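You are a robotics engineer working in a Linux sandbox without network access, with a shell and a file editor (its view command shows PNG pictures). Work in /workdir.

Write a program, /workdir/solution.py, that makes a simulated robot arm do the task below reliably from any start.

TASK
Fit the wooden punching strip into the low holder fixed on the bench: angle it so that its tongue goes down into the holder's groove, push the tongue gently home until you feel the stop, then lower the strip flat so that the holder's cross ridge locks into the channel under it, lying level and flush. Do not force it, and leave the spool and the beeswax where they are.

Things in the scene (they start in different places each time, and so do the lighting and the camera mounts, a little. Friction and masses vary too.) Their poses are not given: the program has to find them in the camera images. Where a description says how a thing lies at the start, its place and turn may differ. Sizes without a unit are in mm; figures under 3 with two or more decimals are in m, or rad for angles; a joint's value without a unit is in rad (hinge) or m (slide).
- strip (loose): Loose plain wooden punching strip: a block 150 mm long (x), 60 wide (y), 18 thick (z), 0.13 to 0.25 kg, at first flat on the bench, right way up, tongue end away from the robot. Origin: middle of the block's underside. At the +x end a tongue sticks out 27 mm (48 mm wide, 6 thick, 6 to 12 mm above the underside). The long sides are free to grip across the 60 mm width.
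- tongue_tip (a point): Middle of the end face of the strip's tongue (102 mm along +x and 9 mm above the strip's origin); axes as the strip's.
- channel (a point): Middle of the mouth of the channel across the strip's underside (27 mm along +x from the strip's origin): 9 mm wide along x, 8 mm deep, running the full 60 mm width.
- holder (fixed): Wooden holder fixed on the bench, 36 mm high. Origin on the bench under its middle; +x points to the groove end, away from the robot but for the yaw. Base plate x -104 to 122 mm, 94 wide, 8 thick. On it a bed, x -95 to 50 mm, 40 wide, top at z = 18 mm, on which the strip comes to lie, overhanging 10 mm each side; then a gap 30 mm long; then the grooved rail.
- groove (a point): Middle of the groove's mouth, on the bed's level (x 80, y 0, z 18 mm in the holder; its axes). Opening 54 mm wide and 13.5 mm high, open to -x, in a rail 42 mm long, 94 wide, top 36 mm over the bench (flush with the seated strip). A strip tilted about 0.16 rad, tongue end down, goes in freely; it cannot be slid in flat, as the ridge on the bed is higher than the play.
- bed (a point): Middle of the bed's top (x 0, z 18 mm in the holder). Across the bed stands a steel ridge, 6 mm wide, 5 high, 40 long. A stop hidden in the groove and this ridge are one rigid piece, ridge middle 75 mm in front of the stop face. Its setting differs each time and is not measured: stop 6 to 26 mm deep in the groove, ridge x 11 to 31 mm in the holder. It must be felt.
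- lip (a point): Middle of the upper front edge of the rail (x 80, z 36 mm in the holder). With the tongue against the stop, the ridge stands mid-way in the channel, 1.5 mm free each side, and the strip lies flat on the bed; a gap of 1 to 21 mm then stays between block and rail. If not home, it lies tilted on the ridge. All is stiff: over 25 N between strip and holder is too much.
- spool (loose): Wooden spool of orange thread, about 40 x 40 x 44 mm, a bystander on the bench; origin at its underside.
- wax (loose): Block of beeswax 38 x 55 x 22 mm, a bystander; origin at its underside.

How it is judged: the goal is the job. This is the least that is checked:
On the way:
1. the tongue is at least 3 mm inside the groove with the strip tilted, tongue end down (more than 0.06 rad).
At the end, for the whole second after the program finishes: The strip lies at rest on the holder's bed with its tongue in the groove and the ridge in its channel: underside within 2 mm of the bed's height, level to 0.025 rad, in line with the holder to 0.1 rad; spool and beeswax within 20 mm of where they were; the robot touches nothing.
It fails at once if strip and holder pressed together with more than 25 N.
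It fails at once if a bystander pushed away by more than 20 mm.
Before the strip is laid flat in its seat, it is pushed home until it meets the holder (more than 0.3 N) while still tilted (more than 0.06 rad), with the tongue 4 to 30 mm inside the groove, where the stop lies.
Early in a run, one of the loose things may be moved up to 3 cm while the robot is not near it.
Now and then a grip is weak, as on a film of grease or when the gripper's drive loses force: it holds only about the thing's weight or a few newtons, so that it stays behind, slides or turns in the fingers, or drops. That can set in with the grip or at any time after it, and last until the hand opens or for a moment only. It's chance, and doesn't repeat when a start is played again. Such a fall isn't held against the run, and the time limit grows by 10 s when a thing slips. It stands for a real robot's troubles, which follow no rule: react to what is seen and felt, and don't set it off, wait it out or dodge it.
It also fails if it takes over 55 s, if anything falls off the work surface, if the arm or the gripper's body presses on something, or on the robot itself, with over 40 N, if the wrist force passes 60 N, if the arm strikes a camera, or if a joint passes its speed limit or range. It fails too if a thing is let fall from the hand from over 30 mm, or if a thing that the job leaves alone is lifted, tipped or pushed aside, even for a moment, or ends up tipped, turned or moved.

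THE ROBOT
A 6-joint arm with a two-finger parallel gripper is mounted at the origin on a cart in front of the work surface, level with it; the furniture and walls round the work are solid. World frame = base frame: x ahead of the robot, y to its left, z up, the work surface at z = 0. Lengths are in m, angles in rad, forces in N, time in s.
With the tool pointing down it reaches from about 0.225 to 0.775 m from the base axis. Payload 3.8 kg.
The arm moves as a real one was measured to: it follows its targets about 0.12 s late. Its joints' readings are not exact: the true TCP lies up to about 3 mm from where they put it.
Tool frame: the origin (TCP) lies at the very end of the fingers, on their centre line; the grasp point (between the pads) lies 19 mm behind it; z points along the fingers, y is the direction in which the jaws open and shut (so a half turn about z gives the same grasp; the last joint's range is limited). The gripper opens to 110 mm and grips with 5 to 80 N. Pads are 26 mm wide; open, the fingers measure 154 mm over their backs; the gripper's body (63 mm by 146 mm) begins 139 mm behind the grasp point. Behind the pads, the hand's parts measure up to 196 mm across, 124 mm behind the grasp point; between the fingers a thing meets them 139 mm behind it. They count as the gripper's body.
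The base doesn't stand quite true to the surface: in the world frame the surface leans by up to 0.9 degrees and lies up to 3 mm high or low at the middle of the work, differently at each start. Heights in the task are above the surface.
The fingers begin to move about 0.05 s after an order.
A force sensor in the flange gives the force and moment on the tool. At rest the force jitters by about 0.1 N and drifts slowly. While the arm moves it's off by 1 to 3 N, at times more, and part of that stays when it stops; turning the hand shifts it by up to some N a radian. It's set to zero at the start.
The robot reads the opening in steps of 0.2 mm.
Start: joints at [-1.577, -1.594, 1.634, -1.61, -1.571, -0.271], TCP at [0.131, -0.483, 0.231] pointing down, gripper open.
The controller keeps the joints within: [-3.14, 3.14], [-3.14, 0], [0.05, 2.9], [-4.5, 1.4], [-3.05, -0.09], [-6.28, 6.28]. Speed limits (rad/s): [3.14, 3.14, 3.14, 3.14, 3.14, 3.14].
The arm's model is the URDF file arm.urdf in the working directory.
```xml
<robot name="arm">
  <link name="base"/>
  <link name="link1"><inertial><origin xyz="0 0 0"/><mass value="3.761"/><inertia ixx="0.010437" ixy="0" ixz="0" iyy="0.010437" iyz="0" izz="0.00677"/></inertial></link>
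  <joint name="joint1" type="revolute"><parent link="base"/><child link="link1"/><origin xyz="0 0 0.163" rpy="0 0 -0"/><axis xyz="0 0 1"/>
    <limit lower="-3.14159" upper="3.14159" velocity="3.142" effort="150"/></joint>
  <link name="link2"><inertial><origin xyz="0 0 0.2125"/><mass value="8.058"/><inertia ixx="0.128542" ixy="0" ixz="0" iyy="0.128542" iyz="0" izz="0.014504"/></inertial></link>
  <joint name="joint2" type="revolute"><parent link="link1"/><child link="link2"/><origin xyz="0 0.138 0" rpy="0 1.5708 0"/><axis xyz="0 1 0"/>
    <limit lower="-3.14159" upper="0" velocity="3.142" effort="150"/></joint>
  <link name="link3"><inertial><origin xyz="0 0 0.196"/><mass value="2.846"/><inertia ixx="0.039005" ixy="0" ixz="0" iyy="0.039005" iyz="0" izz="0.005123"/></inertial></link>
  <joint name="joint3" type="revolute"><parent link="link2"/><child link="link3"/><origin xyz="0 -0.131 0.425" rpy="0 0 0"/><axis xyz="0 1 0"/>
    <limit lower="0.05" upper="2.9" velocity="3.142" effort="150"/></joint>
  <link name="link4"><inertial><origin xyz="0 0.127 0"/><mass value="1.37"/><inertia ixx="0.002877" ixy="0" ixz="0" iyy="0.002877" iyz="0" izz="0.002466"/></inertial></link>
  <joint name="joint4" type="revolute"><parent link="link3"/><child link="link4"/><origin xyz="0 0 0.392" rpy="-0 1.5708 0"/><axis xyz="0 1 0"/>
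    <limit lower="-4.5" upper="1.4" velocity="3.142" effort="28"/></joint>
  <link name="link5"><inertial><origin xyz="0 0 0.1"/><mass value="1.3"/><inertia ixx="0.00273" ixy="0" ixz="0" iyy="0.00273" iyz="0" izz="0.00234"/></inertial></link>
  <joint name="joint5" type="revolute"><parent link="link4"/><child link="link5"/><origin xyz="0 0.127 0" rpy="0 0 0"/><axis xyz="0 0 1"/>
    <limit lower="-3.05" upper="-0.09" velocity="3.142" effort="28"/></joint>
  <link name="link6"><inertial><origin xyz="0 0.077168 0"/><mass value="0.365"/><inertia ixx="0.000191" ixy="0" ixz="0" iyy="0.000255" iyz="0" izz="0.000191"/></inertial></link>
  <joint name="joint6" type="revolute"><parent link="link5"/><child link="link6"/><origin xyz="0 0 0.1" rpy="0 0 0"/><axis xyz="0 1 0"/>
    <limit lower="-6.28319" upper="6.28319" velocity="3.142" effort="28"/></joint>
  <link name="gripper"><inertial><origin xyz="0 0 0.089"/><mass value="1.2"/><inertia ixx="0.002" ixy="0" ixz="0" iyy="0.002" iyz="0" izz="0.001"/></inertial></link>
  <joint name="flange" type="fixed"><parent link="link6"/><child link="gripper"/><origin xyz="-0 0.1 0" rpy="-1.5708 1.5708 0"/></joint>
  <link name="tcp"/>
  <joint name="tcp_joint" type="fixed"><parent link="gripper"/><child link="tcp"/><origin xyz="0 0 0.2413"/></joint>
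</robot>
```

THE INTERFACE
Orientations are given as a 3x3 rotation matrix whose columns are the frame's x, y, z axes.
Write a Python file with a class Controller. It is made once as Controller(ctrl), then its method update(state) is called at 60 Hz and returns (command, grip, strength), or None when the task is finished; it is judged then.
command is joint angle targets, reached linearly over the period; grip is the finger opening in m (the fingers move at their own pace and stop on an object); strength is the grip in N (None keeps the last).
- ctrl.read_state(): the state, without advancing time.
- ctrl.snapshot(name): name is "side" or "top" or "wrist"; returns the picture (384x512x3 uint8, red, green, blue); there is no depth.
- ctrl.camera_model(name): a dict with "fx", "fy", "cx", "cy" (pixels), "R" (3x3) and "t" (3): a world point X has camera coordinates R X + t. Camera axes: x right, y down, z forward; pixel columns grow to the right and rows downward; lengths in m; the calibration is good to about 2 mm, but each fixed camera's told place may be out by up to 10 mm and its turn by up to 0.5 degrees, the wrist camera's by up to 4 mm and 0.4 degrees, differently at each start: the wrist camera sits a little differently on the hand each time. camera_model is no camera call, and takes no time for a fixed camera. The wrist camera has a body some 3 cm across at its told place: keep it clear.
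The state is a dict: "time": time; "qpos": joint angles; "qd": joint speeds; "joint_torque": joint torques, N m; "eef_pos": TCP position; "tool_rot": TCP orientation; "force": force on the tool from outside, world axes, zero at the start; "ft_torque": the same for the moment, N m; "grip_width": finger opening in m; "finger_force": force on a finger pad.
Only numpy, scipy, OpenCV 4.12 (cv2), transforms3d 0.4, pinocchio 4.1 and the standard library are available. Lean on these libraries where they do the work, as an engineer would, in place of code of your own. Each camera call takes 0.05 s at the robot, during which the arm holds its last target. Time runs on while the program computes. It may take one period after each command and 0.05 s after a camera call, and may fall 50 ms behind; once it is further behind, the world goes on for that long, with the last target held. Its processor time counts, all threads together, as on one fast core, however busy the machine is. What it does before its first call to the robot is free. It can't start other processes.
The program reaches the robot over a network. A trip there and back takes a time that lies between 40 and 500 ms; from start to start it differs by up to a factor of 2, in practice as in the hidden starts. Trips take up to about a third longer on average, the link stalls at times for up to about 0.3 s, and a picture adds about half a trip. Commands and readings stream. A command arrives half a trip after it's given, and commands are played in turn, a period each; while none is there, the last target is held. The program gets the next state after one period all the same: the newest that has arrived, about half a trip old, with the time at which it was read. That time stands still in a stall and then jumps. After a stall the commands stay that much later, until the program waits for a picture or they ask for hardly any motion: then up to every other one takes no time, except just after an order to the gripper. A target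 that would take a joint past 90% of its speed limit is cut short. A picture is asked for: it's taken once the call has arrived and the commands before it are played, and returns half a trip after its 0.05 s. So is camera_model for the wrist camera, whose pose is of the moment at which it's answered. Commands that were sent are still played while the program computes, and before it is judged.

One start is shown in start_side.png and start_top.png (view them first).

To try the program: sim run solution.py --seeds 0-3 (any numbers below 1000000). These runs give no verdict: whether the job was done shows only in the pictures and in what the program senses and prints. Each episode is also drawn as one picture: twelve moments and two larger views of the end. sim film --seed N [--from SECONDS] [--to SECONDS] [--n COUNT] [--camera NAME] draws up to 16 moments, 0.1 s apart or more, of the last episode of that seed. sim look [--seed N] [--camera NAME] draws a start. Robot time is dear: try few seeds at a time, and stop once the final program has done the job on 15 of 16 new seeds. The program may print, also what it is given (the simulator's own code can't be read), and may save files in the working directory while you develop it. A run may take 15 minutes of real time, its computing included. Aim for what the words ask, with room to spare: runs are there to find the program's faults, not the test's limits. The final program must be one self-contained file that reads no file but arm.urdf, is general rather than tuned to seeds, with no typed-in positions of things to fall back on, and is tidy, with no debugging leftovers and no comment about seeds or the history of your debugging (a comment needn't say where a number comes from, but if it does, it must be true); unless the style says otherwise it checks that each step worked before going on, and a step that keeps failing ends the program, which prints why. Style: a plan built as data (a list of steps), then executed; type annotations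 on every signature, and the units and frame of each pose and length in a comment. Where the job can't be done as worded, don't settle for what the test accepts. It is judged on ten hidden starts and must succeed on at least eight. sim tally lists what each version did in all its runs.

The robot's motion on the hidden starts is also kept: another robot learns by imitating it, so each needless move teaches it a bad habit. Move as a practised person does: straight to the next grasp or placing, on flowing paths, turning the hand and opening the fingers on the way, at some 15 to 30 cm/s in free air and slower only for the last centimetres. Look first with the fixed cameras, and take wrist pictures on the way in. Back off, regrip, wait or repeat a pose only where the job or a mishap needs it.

View /workdir/start_side.png

View /workdir/start_top.png

```bash
cd /workdir; ls -la; cat arm.urdf | head -50; sim --help; sim run --help; sim film --help; sim look --help; nproc; python3 -V
```

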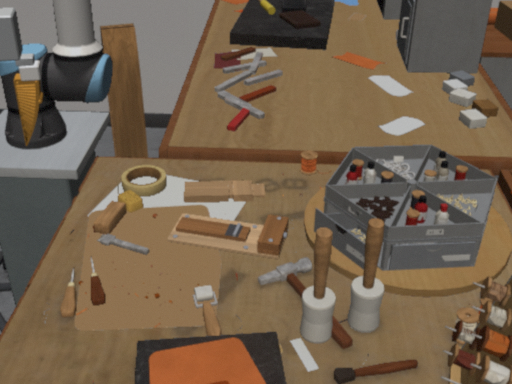

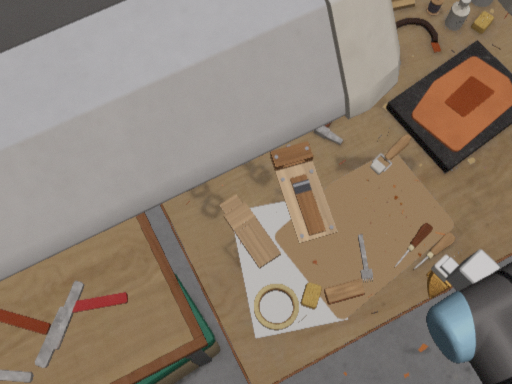

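```text
total 576
drwxr-xr-x  3 agent agent   4096 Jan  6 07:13 .
drwxr-xr-x 23 root  root    4096 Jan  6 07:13 ..
-rw-r--r--  1 agent agent   2853 Jan  1  1970 arm.urdf
drwxr-xr-x  2 agent agent   4096 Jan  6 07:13 pics
-rw-r--r--  1 agent agent 287105 Jan  1  1970 start_side.png
-rw-r--r--  1 agent agent 279499 Jan  1  1970 start_top.png
<robot name="arm">
  <link name="base"/>
  <link name="link1"><inertial><origin xyz="0 0 0"/><mass value="3.761"/><inertia ixx="0.010437" ixy="0" ixz="0" iyy="0.010437" iyz="0" izz="0.00677"/></inertial></link>
  <joint name="joint1" type="revolute"><parent link="base"/><child link="link1"/><origin xyz="0 0 0.163" rpy="0 0 -0"/><axis xyz="0 0 1"/>
    <limit lower="-3.14159" upper="3.14159" velocity="3.142" effort="150"/></joint>
  <link name="link2"><inertial><origin xyz="0 0 0.2125"/><mass value="8.058"/><inertia ixx="0.128542" ixy="0" ixz="0" iyy="0.128542" iyz="0" izz="0.014504"/></inertial></link>
  <joint name="joint2" type="revolute"><parent link="link1"/><child link="link2"/><origin xyz="0 0.138 0" rpy="0 1.5708 0"/><axis xyz="0 1 0"/>
    <limit lower="-3.14159" upper="0" velocity="3.142" effort="150"/></joint>
  <link name="link3"><inertial><origin xyz="0 0 0.196"/><mass value="2.846"/><inertia ixx="0.039005" ixy="0" ixz="0" iyy="0.039005" iyz="0" izz="0.005123"/></inertial></link>
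  <joint name="joint3" type="revolute"><parent link="link2"/><child link="link3"/><origin xyz="0 -0.131 0.425" rpy="0 0 0"/><axis xyz="0 1 0"/>
    <limit lower="0.05" upper="2.9" velocity="3.142" effort="150"/></joint>
  <link name="link4"><inertial><origin xyz="0 0.127 0"/><mass value="1.37"/><inertia ixx="0.002877" ixy="0" ixz="0" iyy="0.002877" iyz="0" izz="0.002466"/></inertial></link>
  <joint name="joint4" type="revolute"><parent link="link3"/><child link="link4"/><origin xyz="0 0 0.392" rpy="-0 1.5708 0"/><axis xyz="0 1 0"/>
    <limit lower="-4.5" upper="1.4" velocity="3.142" effort="28"/></joint>
  <link name="link5"><inertial><origin xyz="0 0 0.1"/><mass value="1.3"/><inertia ixx="0.00273" ixy="0" ixz="0" iyy="0.00273" iyz="0" izz="0.00234"/></inertial></link>
  <joint name="joint5" type="revolute"><parent link="link4"/><child link="link5"/><origin xyz="0 0.127 0" rpy="0 0 0"/><axis xyz="0 0 1"/>
    <limit lower="-3.05" upper="-0.09" velocity="3.142" effort="28"/></joint>
  <link name="link6"><inertial><origin xyz="0 0.077168 0"/><mass value="0.365"/><inertia ixx="0.000191" ixy="0" ixz="0" iyy="0.000255" iyz="0" izz="0.000191"/></inertial></link>
  <joint name="joint6" type="revolute"><parent link="link5"/><child link="link6"/><origin xyz="0 0 0.1" rpy="0 0 0"/><axis xyz="0 1 0"/>
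    <limit lower="-6.28319" upper="6.28319" velocity="3.142" effort="28"/></joint>
  <link name="gripper"><inertial><origin xyz="0 0 0.089"/><mass value="1.2"/><inertia ixx="0.002" ixy="0" ixz="0" iyy="0.002" iyz="0" izz="0.001"/></inertial></link>
  <joint name="flange" type="fixed"><parent link="link6"/><child link="gripper"/><origin xyz="-0 0.1 0" rpy="-1.5708 1.5708 0"/></joint>
  <link name="tcp"/>
  <joint name="tcp_joint" type="fixed"><parent link="gripper"/><child link="tcp"/><origin xyz="0 0 0.2413"/></joint>
</robot>usage: sim [-h] {run,look,film,tally} ...

positional arguments:
  {run,look,film,tally}

options:
  -h, --help            show this help message and exit
usage: sim run [-h] [--seeds SEEDS] [--film] program

positional arguments:
  program

options:
  -h, --help     show this help message and exit
  --seeds SEEDS
  --film
usage: sim film [-h] [--seed SEED] [--from START] [--to STOP] [--n N]
                [--camera CAMERA]

options:
  -h, --help       show this help message and exit
  --seed SEED
  --from START
  --to STOP
  --n N
  --camera CAMERA
usage: sim look [-h] [--seed SEED] [--camera CAMERA]

options:
  -h, --help       show this help message and exit
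  --seed SEED
  --camera CAMERA
4
Python 3.13.15
```

```bash
cd /workdir; for s in 0 1 2 3; do sim look --seed $s; done; sim look --seed 0 --camera wrist; ls -la pics; sim tally
```

```text
picture: /workdir/pics/look_1.png
picture: /workdir/pics/look_2.png
picture: /workdir/pics/look_3.png
picture: /workdir/pics/look_4.png
picture: /workdir/pics/look_5.png
total 1432
drwxr-xr-x 2 agent agent   4096 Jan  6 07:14 .
drwxr-xr-x 3 agent agent   4096 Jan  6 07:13 ..
-rw-r--r-- 1 agent agent 286407 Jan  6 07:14 look_1.png
-rw-r--r-- 1 agent agent 285569 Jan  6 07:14 look_2.png
-rw-r--r-- 1 agent agent 288561 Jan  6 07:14 look_3.png
-rw-r--r-- 1 agent agent 290029 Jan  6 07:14 look_4.png
-rw-r--r-- 1 agent agent 299156 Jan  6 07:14 look_5.png
no runs yet
```

```bash
cd /workdir; for s in 0 1 2 3 4 5; do sim look --seed $s --camera top; done; python3 -c "
import cv2,numpy as np
im=[cv2.imread(f'pics/look_{i}.png') for i in range(1,12)]
print([i.shape for i in im])
cv2.imwrite('m1.png',np.vstack([np.hstack(im[0:3]),np.hstack([im[3],im[4],im[4]*0])]))
cv2.imwrite('m2.png',np.vstack([np.hstack(im[5:8]),np.hstack(im[8:11])]))
"
```

View /workdir/m1.png

View /workdir/m2.png

```text
picture: /workdir/pics/look_6.png
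picture: /workdir/pics/look_7.png
picture: /workdir/pics/look_8.png
picture: /workdir/pics/look_9.png
picture: /workdir/pics/look_10.png
picture: /workdir/pics/look_11.png
[(384, 512, 3), (384, 512, 3), (384, 512, 3), (384, 512, 3), (384, 512, 3), (384, 512, 3), (384, 512, 3), (384, 512, 3), (384, 512, 3), (384, 512, 3), (384, 512, 3)]
```

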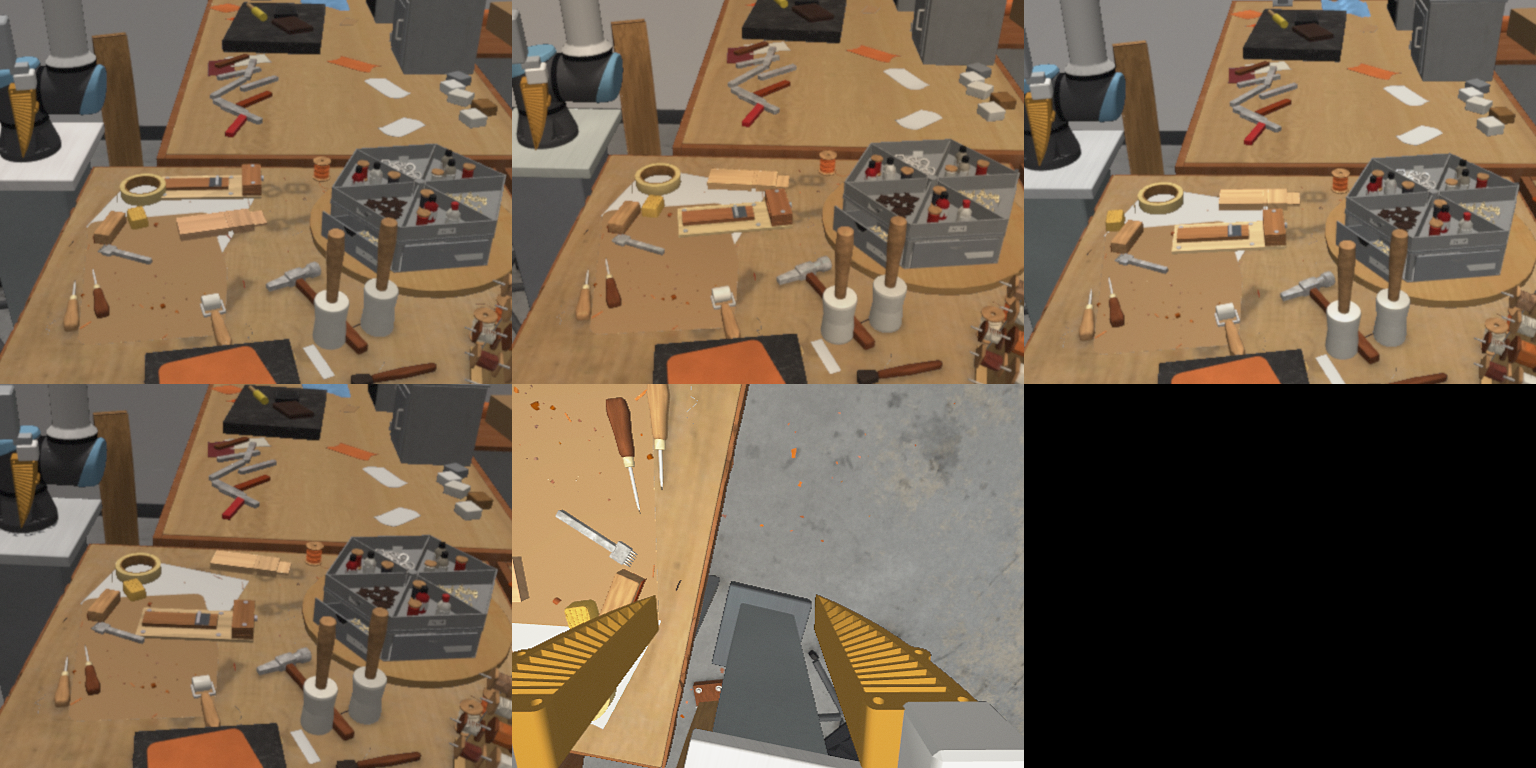

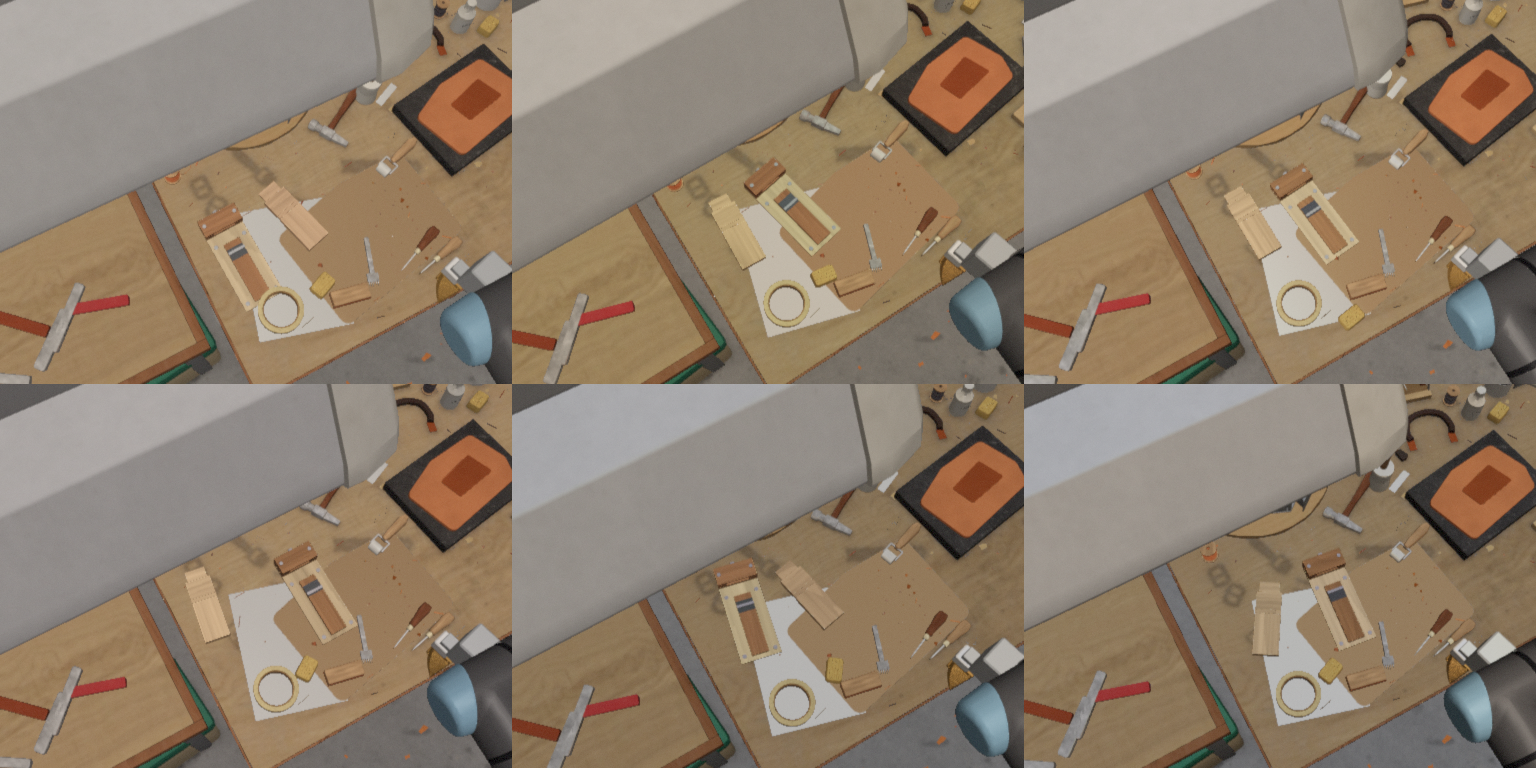

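```bash
cd /workdir; mkdir -p data; cat > cap0.py <<'E'
import numpy as np, pickle, glob, time
class Controller:
    def __init__(s, ctrl):
        d={}
        s.st=ctrl.read_state(); print(s.st)
        for n in ('top','side','wrist'):
            d[n]=(ctrl.snapshot(n),ctrl.camera_model(n)); print(n, ctrl.read_state()['time'])
            m=d[n][1]; print(m, -np.array(m['R']).T@m['t'])
        d['state']=ctrl.read_state()
        pickle.dump(d,open('data/c0_%d.pkl'%len(glob.glob('data/c0_*')),'wb'))
    def update(s,st): return None
E
time sim run cap0.py --seeds 0
```

```text
seed 0: ran (2.0 s)
  peaks (forces smoothed over 0.04 s; joint_speed as a share of its limit): {'wrist_N': 0.03, 'joint_speed': 0.0}
  printed:
    {'time': 0.0, 'qpos': array([-1.577328, -1.59432 ,  1.63386 , -1.610292, -1.5708  , -0.27138 ]), 'qd': array([ 0.0010294 , -0.00055088, -0.00164589, -0.00111808, -0.00119266,
           -0.0002862 ]), 'joint_torque': array([-1.07504068e-01, -2.30321924e+01, -2.45851682e+01, -2.84905002e+00,
           -1.46592794e-02,  8.15319365e-03]), 'eef_pos': array([ 0.13084972, -0.4825468 ,  0.23108234]), 'tool_rot': array([[-2.61762886e-01,  9.65132214e-01, -3.38360067e-06],
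           [ 9.65132213e-01,  2.61762886e-01,  4.43498413e-05],
           [ 4.36891617e-05,  8.34352048e-06, -9.99999999e-01]]), 'force': array([0., 0., 0.]), 'ft_torque': array([-6.89360063e-05, -9.69951632e-04,  5.86733829e-04]), 'finger_force': 0.0, 'grip_width': 0.11044000000000001}
    top 0.15
    {'fx': 586.2850671522347, 'fy': 586.2850671522347, 'cx': 251.48257450982734, 'cy': 198.24009824131338, 'R': array([[-0.46244184, -0.88663857, -0.00442711],
           [-0.83434912,  0.43684802, -0.33619244],
           [ 0.30001515, -0.1517757 , -0.94178291]]), 't': array([0.01999603, 0.61851599, 1.15587294])} [ 0.17852587 -0.07703481  1.2966103 ]
    side 0.35
    {'fx': 639.2322516764207, 'fy': 639.2322516764207, 'cx': 245.1259001498937, 'cy': 191.09471992972954, 'R': array([[ 0.99907832,  0.0364135 , -0.02272798],
           [-0.00119133, -0.50576216, -0.86267214],
           [-0.04290786,  0.86190411, -0.50525264]]), 't': array([-0.53809174, -0.0998229 ,  1.61772223])} [ 0.60688987 -1.42521428  0.71901425]
    wrist 0.65
    {'fx': 333.7058749973844, 'fy': 333.7058749973844, 'cx': 254.2029465293513, 'cy': 187.6706688579183, 'R': array([[-9.65326132e-01, -2.61045646e-01, -7.92832828e-04],
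           [-2.52857140e-01,  9.34282279e-01,  2.51356100e-01],
           [-6.48746860e-02,  2.42841086e-01, -9.67894355e-01]]), 't': array([-0.02116315,  0.45161346,  0.58401039])} [ 0.13165184 -0.56928071  0.45172778]
1 run

real	0m5.812s
user	0m0.059s
sys	0m0.016s
```

```bash
cd /workdir; cat > o.py <<'E'
import cv2,numpy as np,pickle
d=pickle.load(open('data/c0_0.pkl','rb'))
def ortho(im,m,z,x0=.15,x1=.85,y0=-.25,y1=.5,r=.001):
    X,Y=np.meshgrid(np.arange(x0,x1,r),np.arange(y1,y0,-r))
    P=np.stack([X,Y,X*0+z],-1)@m['R'].T+m['t']
    return cv2.remap(im,(P[...,0]/P[...,2]*m['fx']+m['cx']).astype('f4'),(P[...,1]/P[...,2]*m['fy']+m['cy']).astype('f4'),cv2.INTER_CUBIC)
cv2.imwrite('m1.png',np.hstack([ortho(*d['top'],.018),ortho(*d['side'],.018)])[...,::-1])
cv2.imwrite('m2.png',cv2.resize(d['wrist'][0][...,::-1],None,fx=2,fy=2,interpolation=cv2.INTER_NEAREST))
print(np.abs(cv2.imread('pics/look_6.png')[...,::-1]*1.-d['top'][0]).mean())
E
python3 o.py
```

View /workdir/m1.png

View /workdir/m2.png

```text
1.53521728515625
```

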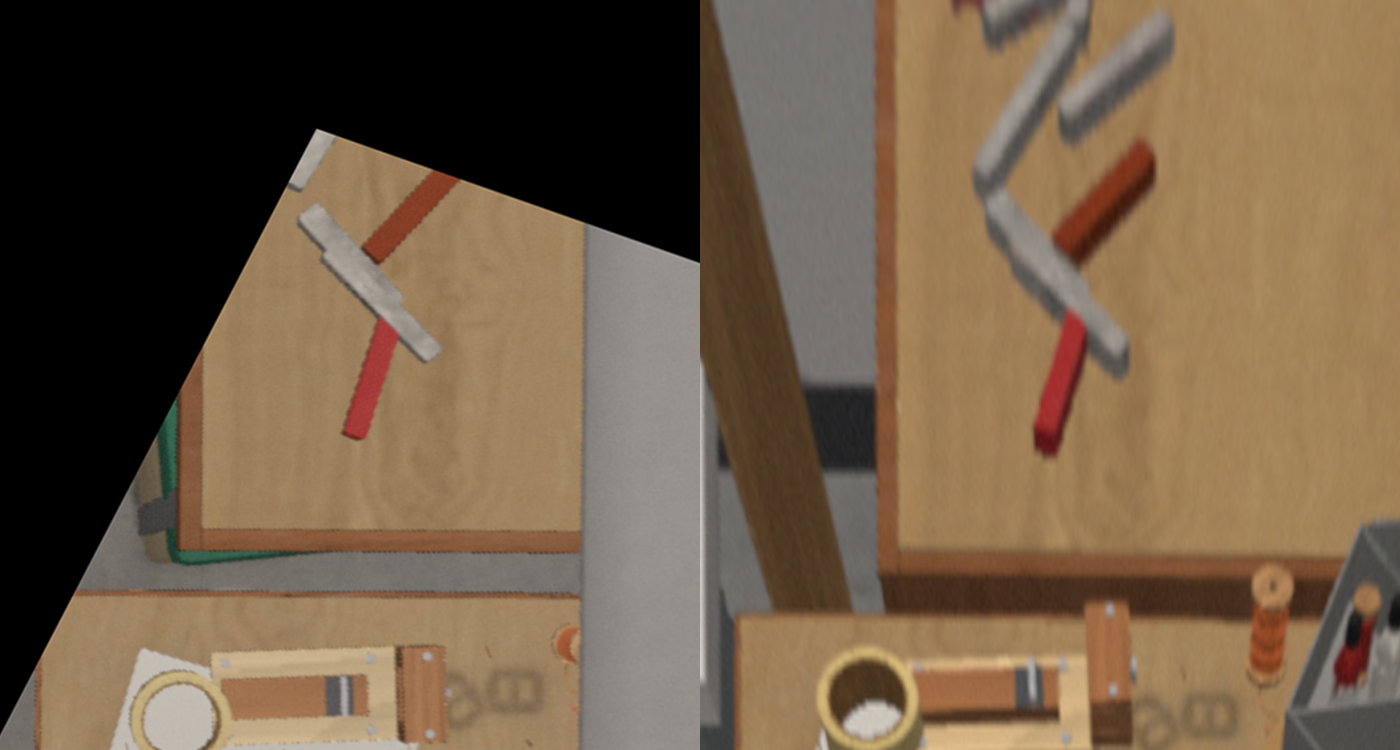

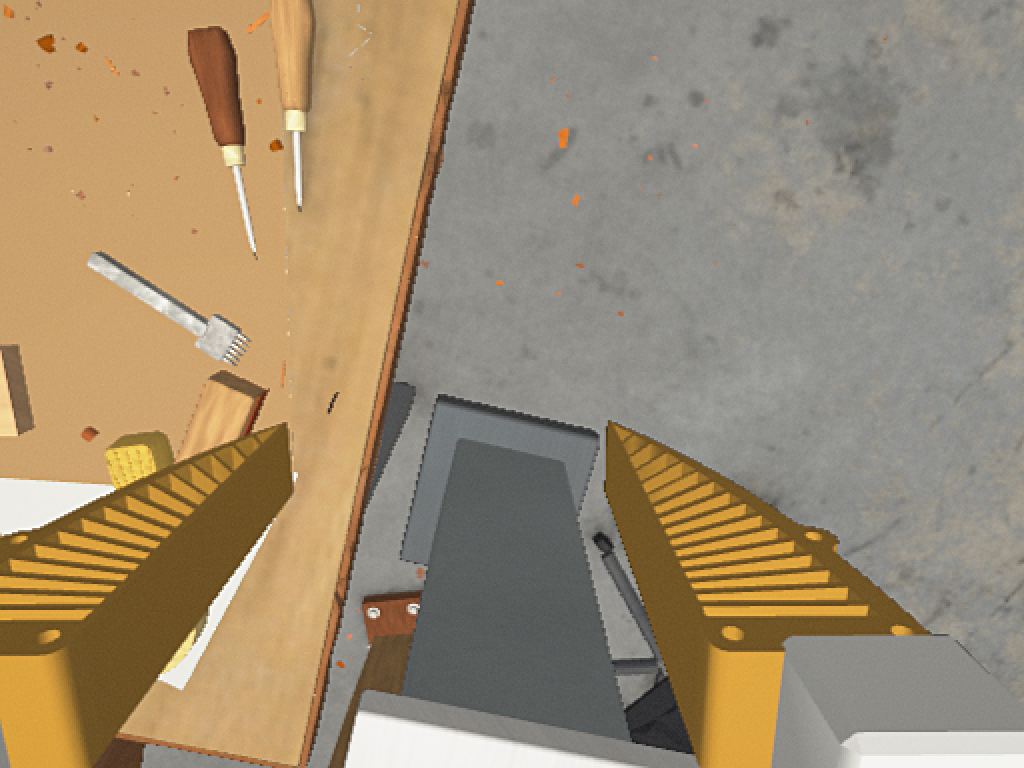

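```bash
cd /workdir; for s in $(seq 0 29); do for c in top side; do p=$(sim look --seed $s --camera $c | cut -d' ' -f2); mv $p data/${c}_$s.png; done; done; cat > o.py <<'E'
import cv2,numpy as np,pickle
d=pickle.load(open('data/c0_0.pkl','rb'))
def ortho(im,m,z,x0=.22,x1=.75,y0=-.55,y1=-.05,r=.002):
    X,Y=np.meshgrid(np.arange(x0,x1,r),np.arange(y1,y0,-r))
    P=np.stack([X,Y,X*0+z],-1)@m['R'].T+m['t']
    return cv2.remap(im,(P[...,0]/P[...,2]*m['fx']+m['cx']).astype('f4'),(P[...,1]/P[...,2]*m['fy']+m['cy']).astype('f4'),cv2.INTER_CUBIC)
for c,f in (('top','m1'),('side','m2')):
  L=[ortho(cv2.imread(f'data/{c}_{s}.png'),d[c][1],.018) for s in range(30)]
  cv2.imwrite(f+'.png',np.vstack([np.hstack(L[i:i+6]) for i in range(0,30,6)]))
E
python3 o.py; sim tally
```

View /workdir/m1.png

View /workdir/m2.png

```text
version 1, cap0.py: 1 runs, on seeds 0; peak wrist force 0 N, highest fall 0 mm, largest shift of a thing to be left alone 0 mm
The program as it stands hasn't run.
```

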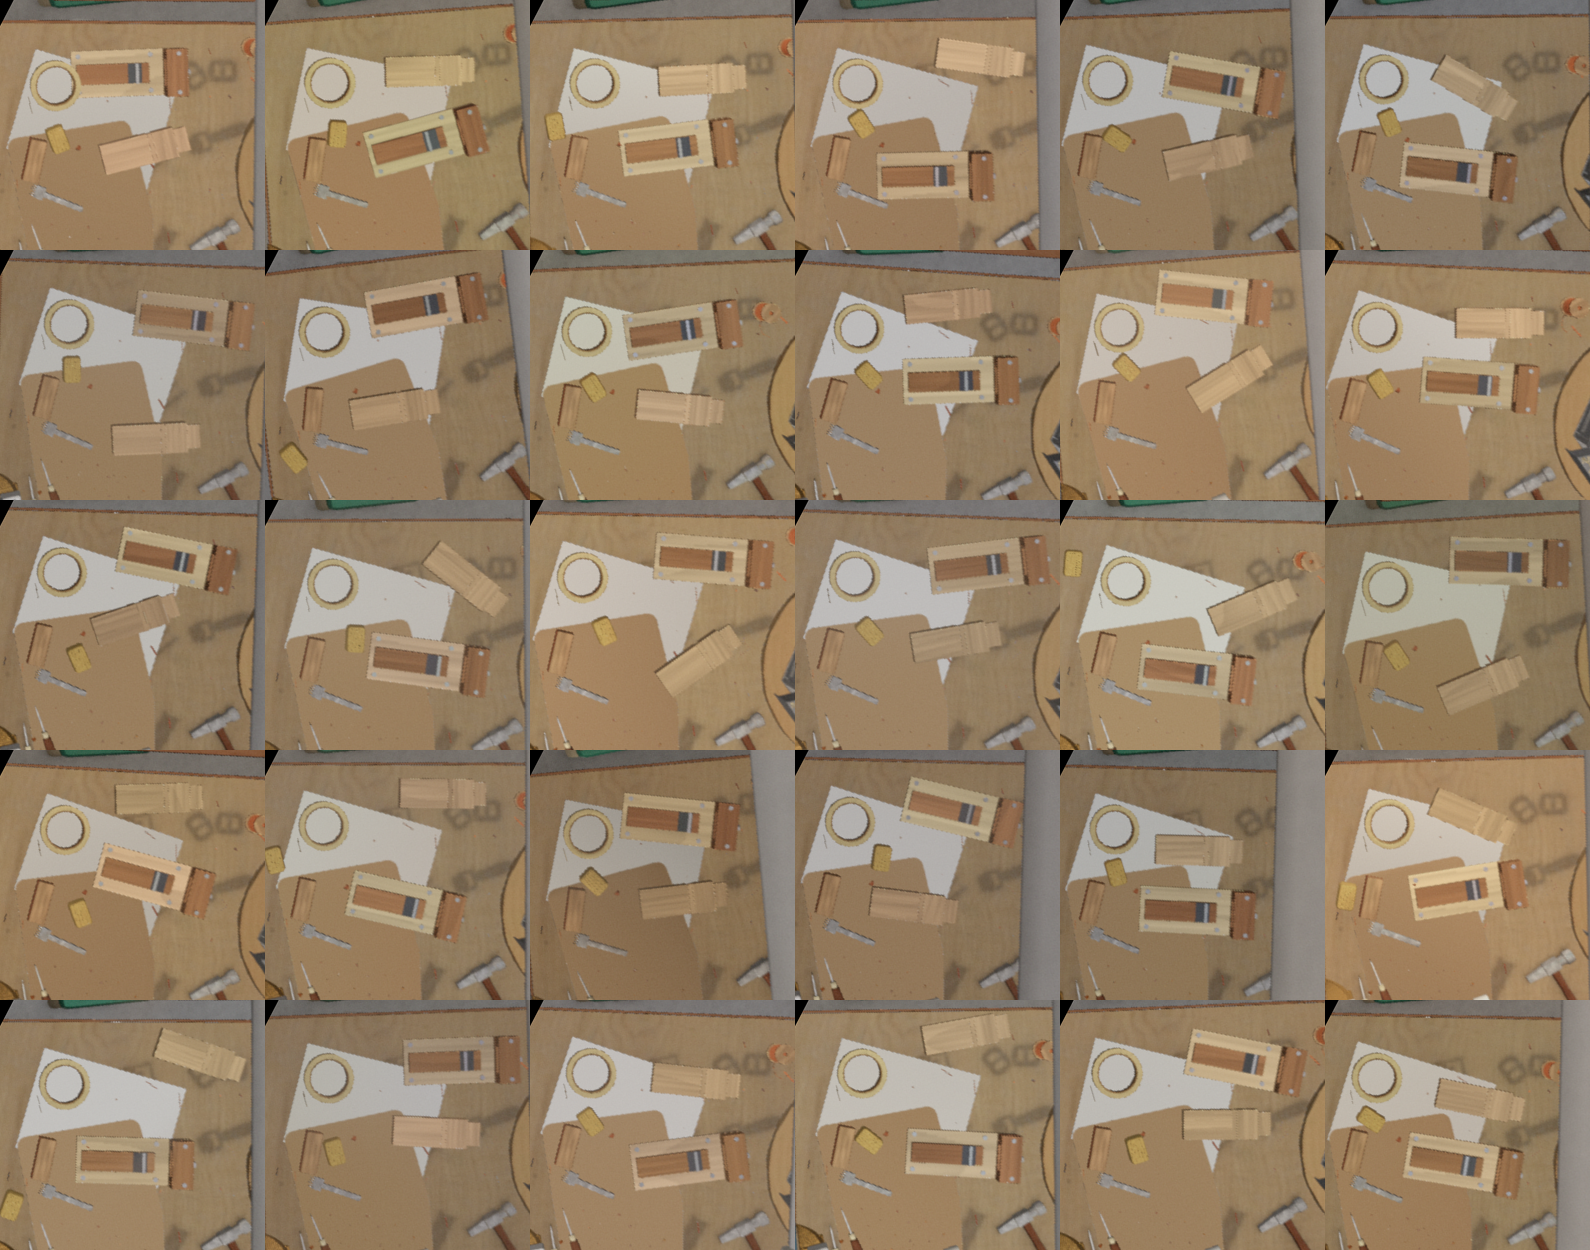

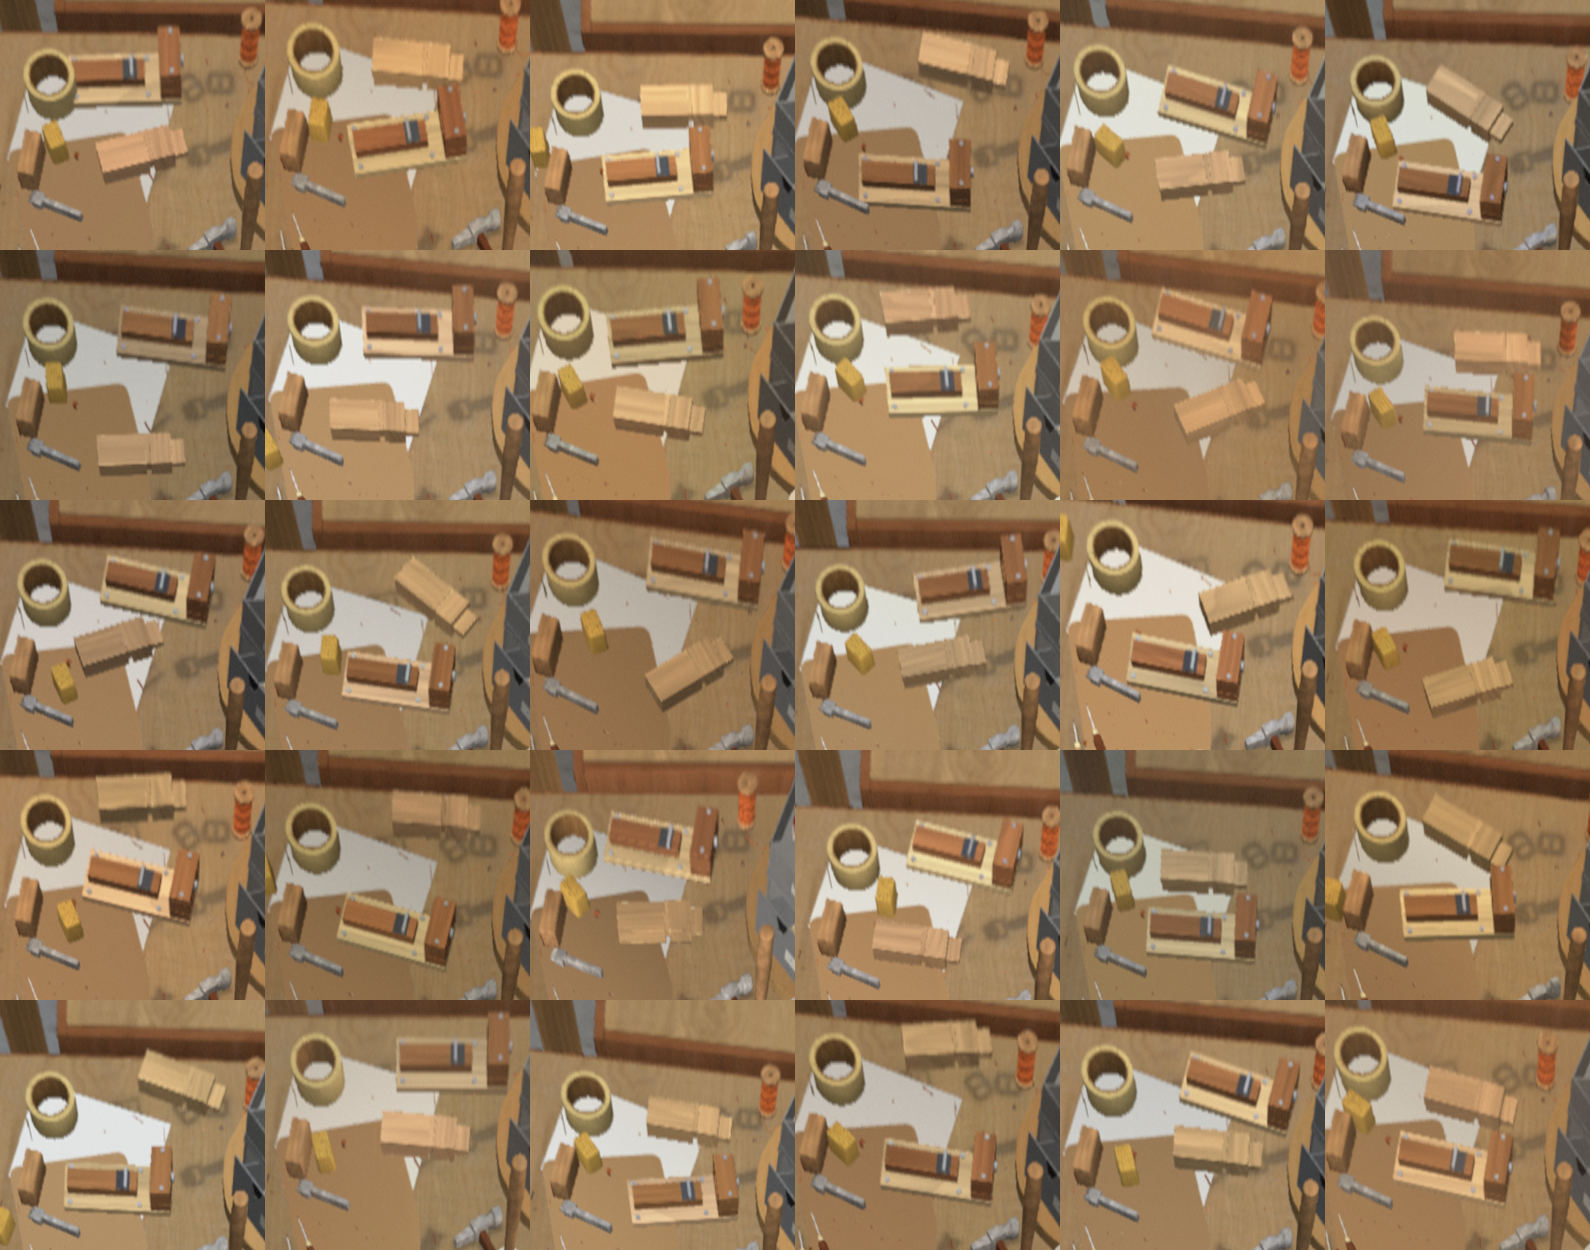

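```bash
cd /workdir; cat > vis.py <<'E'
import cv2, numpy as np
from dataclasses import dataclass
cv2.setNumThreads(1)
def rotz(a):
    c,s=np.cos(a),np.sin(a); return np.array([[c,-s,0],[s,c,0],[0,0,1.]])
def pose(R,p):
    T=np.eye(4); T[:3,:3]=R; T[:3,3]=p; return T
class View:
    def __init__(s,img,m):
        s.img=img; s.K=np.array([[m['fx'],0,m['cx']],[0,m['fy'],m['cy']],[0,0,1]]); s.R=np.array(m['R']); s.t=np.array(m['t'])
        s.eye=-s.R.T@s.t
        s.log=np.log(img.astype('f4')+12)
    def project(s,P):
        c=(P@s.R.T+s.t)@s.K.T; return c[...,:2]/c[...,2:]
# (x0,x1,y0,y1,z) mm
STRIP=[(-75,0,30,30,18),(0,75,30,30,18),(-75,0,-30,-30,18),(0,75,-30,-30,18),(-75,-75,-30,30,18),(102,102,-24,24,12),(77,102,24,24,12),(77,102,-24,-24,12),(75,75,-30,30,18)]
HOLDER=[(-104,80,47,47,8),(-104,80,-47,-47,8),(-104,-104,-47,47,8),(-95,50,20,20,18),(-95,50,-20,-20,18),(-95,-95,-20,20,18),(50,50,-20,20,18),(80,80,-47,47,8),(122,122,-47,47,36),(80,122,47,47,36),(80,122,-47,-47,36)]
def search(v,segs,centre,half,yaws,cell,z0,keep=4):
    n=int((half+.13)/cell); N=2*n+1; m=int(half/cell)
    out=[]
    ray=(v.eye[:2]-centre[:2])/(v.eye[2]-z0)
    for a in yaws:
        R=rotz(a)
        o=np.array([centre[0],centre[1],z0])-n*cell*(R[:,0]+R[:,1])
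        H=v.K@np.column_stack([v.R@R[:,0]*cell,v.R@R[:,1]*cell,v.R@o+v.t])
        im=cv2.warpPerspective(v.log,H,(N,N),flags=cv2.INTER_LINEAR|cv2.WARP_INVERSE_MAP,borderMode=cv2.BORDER_REPLICATE)
        k=np.ones(7,'f4')/7; d=np.array([-1,0,1],'f4')
        E=[]
        for kx,ky in((k,d),(d,k)):
            g=cv2.sepFilter2D(im,-1,kx,ky)
            g=cv2.transform(g*g,np.ones((1,3),'f4'))
            g=np.sqrt(g); E.append(g/(g+.15))
        E=[E[0]-.5*E[1],E[1]-.5*E[0]]
        I=[cv2.integral(e,sdepth=cv2.CV_32F) for e in E]
        S=0;W=0
        r=R[:2,:2].T@ray
        for x0,x1,y0,y1,z in np.array(segs)/1e3:
            sh=-r*(z-z0)
            i0,i1,j0,j1=(np.round(np.array([x0+sh[0],x1+sh[0],y0+sh[1],y1+sh[1]])/cell).astype(int)+n-m+[0,1,0,1])
            A=I[int(x0==x1)]; M=2*m+1
            s=(A[j1:j1+M,i1:i1+M]-A[j0:j0+M,i1:i1+M]-A[j1:j1+M,i0:i0+M]+A[j0:j0+M,i0:i0+M])/((i1-i0)*(j1-j0))
            w=np.sqrt(x1-x0+y1-y0); S=S+w*np.sqrt(np.maximum(s,0)+.02); W+=w
        S=(S/W).astype('f4')
        for _ in range(keep):
            _,b,_,(i,j)=cv2.minMaxLoc(S)
            p=np.array([centre[0],centre[1],0])+cell*((i-m)*R[:,0]+(j-m)*R[:,1])
            out.append((b,p[0],p[1],a)); cv2.circle(S,(i,j),int(.02/cell),0,-1)
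    out.sort(reverse=True); res=[]
    for c in out:
        if all(np.hypot(c[1]-d[1],c[2]-d[2])>.02 or abs(c[3]-d[3])>.2 for d in res): res.append(c)
    return res[:keep*3]
E
cat > t1.py <<'E'
from vis import *
import pickle,time
d=pickle.load(open('data/c0_0.pkl','rb'))
L=[]
for s in range(30):
    v=View(cv2.imread(f'data/top_{s}.png')[...,::-1].copy(),d['top'][1])
    t=time.process_time()
    h=search(v,HOLDER,np.array([.5,-.25]),.3,np.arange(-.5,.51,.05),.0025,.012)
    st=search(v,STRIP,np.array(h[0][1:3]),.27,np.arange(-.8,.81,.05),.0025,.018)
    def far(c):
        p=rotz(h[0][3])[:2,:2].T@(np.array(c[1:3])-h[0][1:3]); return abs(p[1])>.065 or abs(p[0])>.17
    st=[c for c in st if far(c)]
    print(s,round(time.process_time()-t,2),np.round(h[0],3),round(h[1][0],2),np.round(st[0],3),[round(c[0],2) for c in st[1:3]])
    im=cv2.resize(v.img,None,fx=1.5,fy=1.5)
    for segs,c,col in((HOLDER,h[0],(0,255,0)),(STRIP,st[0],(0,0,255))):
        for x0,x1,y0,y1,z in np.array(segs)/1e3:
            p=v.project(np.array([[x0,y0,z],[x1,y1,z]])@rotz(c[3]).T+[c[1],c[2],0])*1.5
            cv2.line(im,*[tuple(q) for q in p.round().astype(int)],col,1)
    L.append(im[200:450,260:560,::-1])
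cv2.imwrite('m1.png',np.vstack([np.hstack(L[i:i+6]) for i in range(0,30,6)]))
E
python3 t1.py
```

View /workdir/m1.png

```text
0 0.48 [ 0.734  0.467 -0.197  0.05 ] 0.62 [ 0.739  0.499 -0.351  0.25 ] [0.63, 0.6]
1 0.55 [ 0.763  0.53  -0.335  0.25 ] 0.61 [ 0.724  0.537 -0.192  0.05 ] [0.57, 0.56]
2 0.55 [ 0.742  0.505 -0.345  0.1  ] 0.61 [ 0.73  0.55 -0.21  0.05] [0.58, 0.55]
3 0.51 [ 0.754  0.488 -0.402 -0.   ] 0.63 [ 0.737  0.579 -0.164 -0.15 ] [0.63, 0.6]
4 0.48 [ 0.729  0.536 -0.215 -0.15 ] 0.63 [ 0.685  0.504 -0.365  0.25 ] [0.6, 0.6]
5 0.52 [ 0.753  0.476 -0.391 -0.1  ] 0.62 [ 0.718  0.507 -0.22  -0.55 ] [0.62, 0.58]
6 0.52 [ 0.69   0.594 -0.187 -0.1  ] 0.59 [ 0.736  0.519 -0.428  0.05 ] [0.59, 0.59]
7 0.53 [ 0.753  0.528 -0.163  0.2  ] 0.67 [ 0.696  0.466 -0.369  0.15 ] [0.61, 0.59]
8 0.5 [ 0.752  0.515 -0.212  0.15 ] 0.65 [ 0.704  0.507 -0.365 -0.1  ] [0.63, 0.6]
9 0.49 [ 0.762  0.541 -0.311  0.05 ] 0.62 [ 0.701  0.511 -0.163  0.1  ] [0.61, 0.6]
10 0.48 [ 0.693  0.516 -0.144 -0.1  ] 0.58 [ 0.685  0.552 -0.312  0.55 ] [0.61, 0.58]
11 0.51 [ 0.708  0.517 -0.318 -0.05 ] 0.62 [ 0.75   0.557 -0.196  0.   ] [0.6, 0.57]
12 0.49 [ 0.757  0.56  -0.168 -0.2  ] 0.62 [ 0.685  0.477 -0.291  0.35 ] [0.62, 0.6]
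13 0.54 [ 0.739  0.534 -0.376 -0.15 ] 0.65 [ 0.692  0.614 -0.202 -0.65 ] [0.56, 0.55]
14 0.52 [ 0.713  0.577 -0.169 -0.05 ] 0.61 [ 0.666  0.549 -0.376  0.6  ] [0.6, 0.59]
15 0.5 [ 0.717  0.594 -0.18   0.1  ] 0.6 [ 0.686  0.531 -0.334  0.15 ] [0.59, 0.58]
16 0.48 [ 0.713  0.483 -0.397 -0.1  ] 0.6 [ 0.707  0.592 -0.269  0.4  ] [0.59, 0.56]
17 0.5 [ 0.711  0.575 -0.172 -0.   ] 0.61 [ 0.734  0.527 -0.424  0.4  ] [0.58, 0.58]
18 0.49 [ 0.741  0.517 -0.306 -0.25 ] 0.64 [ 0.631  0.522 -0.146  0.   ] [0.6, 0.6]
19 0.53 [ 0.736  0.491 -0.358 -0.2  ] 0.61 [ 0.662  0.561 -0.138  0.   ] [0.58, 0.55]
20 0.52 [ 0.76   0.508 -0.191 -0.1  ] 0.63 [ 0.655  0.515 -0.351  0.1  ] [0.61, 0.6]
21 0.51 [ 0.724  0.541 -0.17  -0.25 ] 0.61 [ 0.629  0.441 -0.362 -0.15 ] [0.61, 0.59]
22 0.5 [ 0.764  0.484 -0.372 -0.05 ] 0.61 [ 0.724  0.485 -0.249 -0.05 ] [0.6, 0.58]
23 0.51 [ 0.737  0.495 -0.332  0.15 ] 0.61 [ 0.681  0.502 -0.18  -0.4  ] [0.53, 0.52]
24 0.51 [ 0.723  0.479 -0.374 -0.05 ] 0.64 [ 0.713  0.608 -0.158 -0.35 ] [0.56, 0.55]
25 0.55 [ 0.714  0.601 -0.172  0.05 ] 0.58 [ 0.703  0.552 -0.315 -0.05 ] [0.6, 0.6]
26 0.55 [ 0.726  0.528 -0.375  0.1  ] 0.61 [ 0.715  0.536 -0.213 -0.1  ] [0.57, 0.57]
27 0.51 [ 0.746  0.547 -0.357 -0.05 ] 0.62 [ 0.656  0.55  -0.12   0.2  ] [0.57, 0.57]
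28 0.51 [ 0.752  0.58  -0.172 -0.2  ] 0.62 [ 0.7    0.542 -0.299  0.   ] [0.6, 0.59]
29 0.49 [ 0.776  0.486 -0.377 -0.15 ] 0.63 [ 0.71   0.514 -0.25  -0.2  ] [0.54, 0.53]
```

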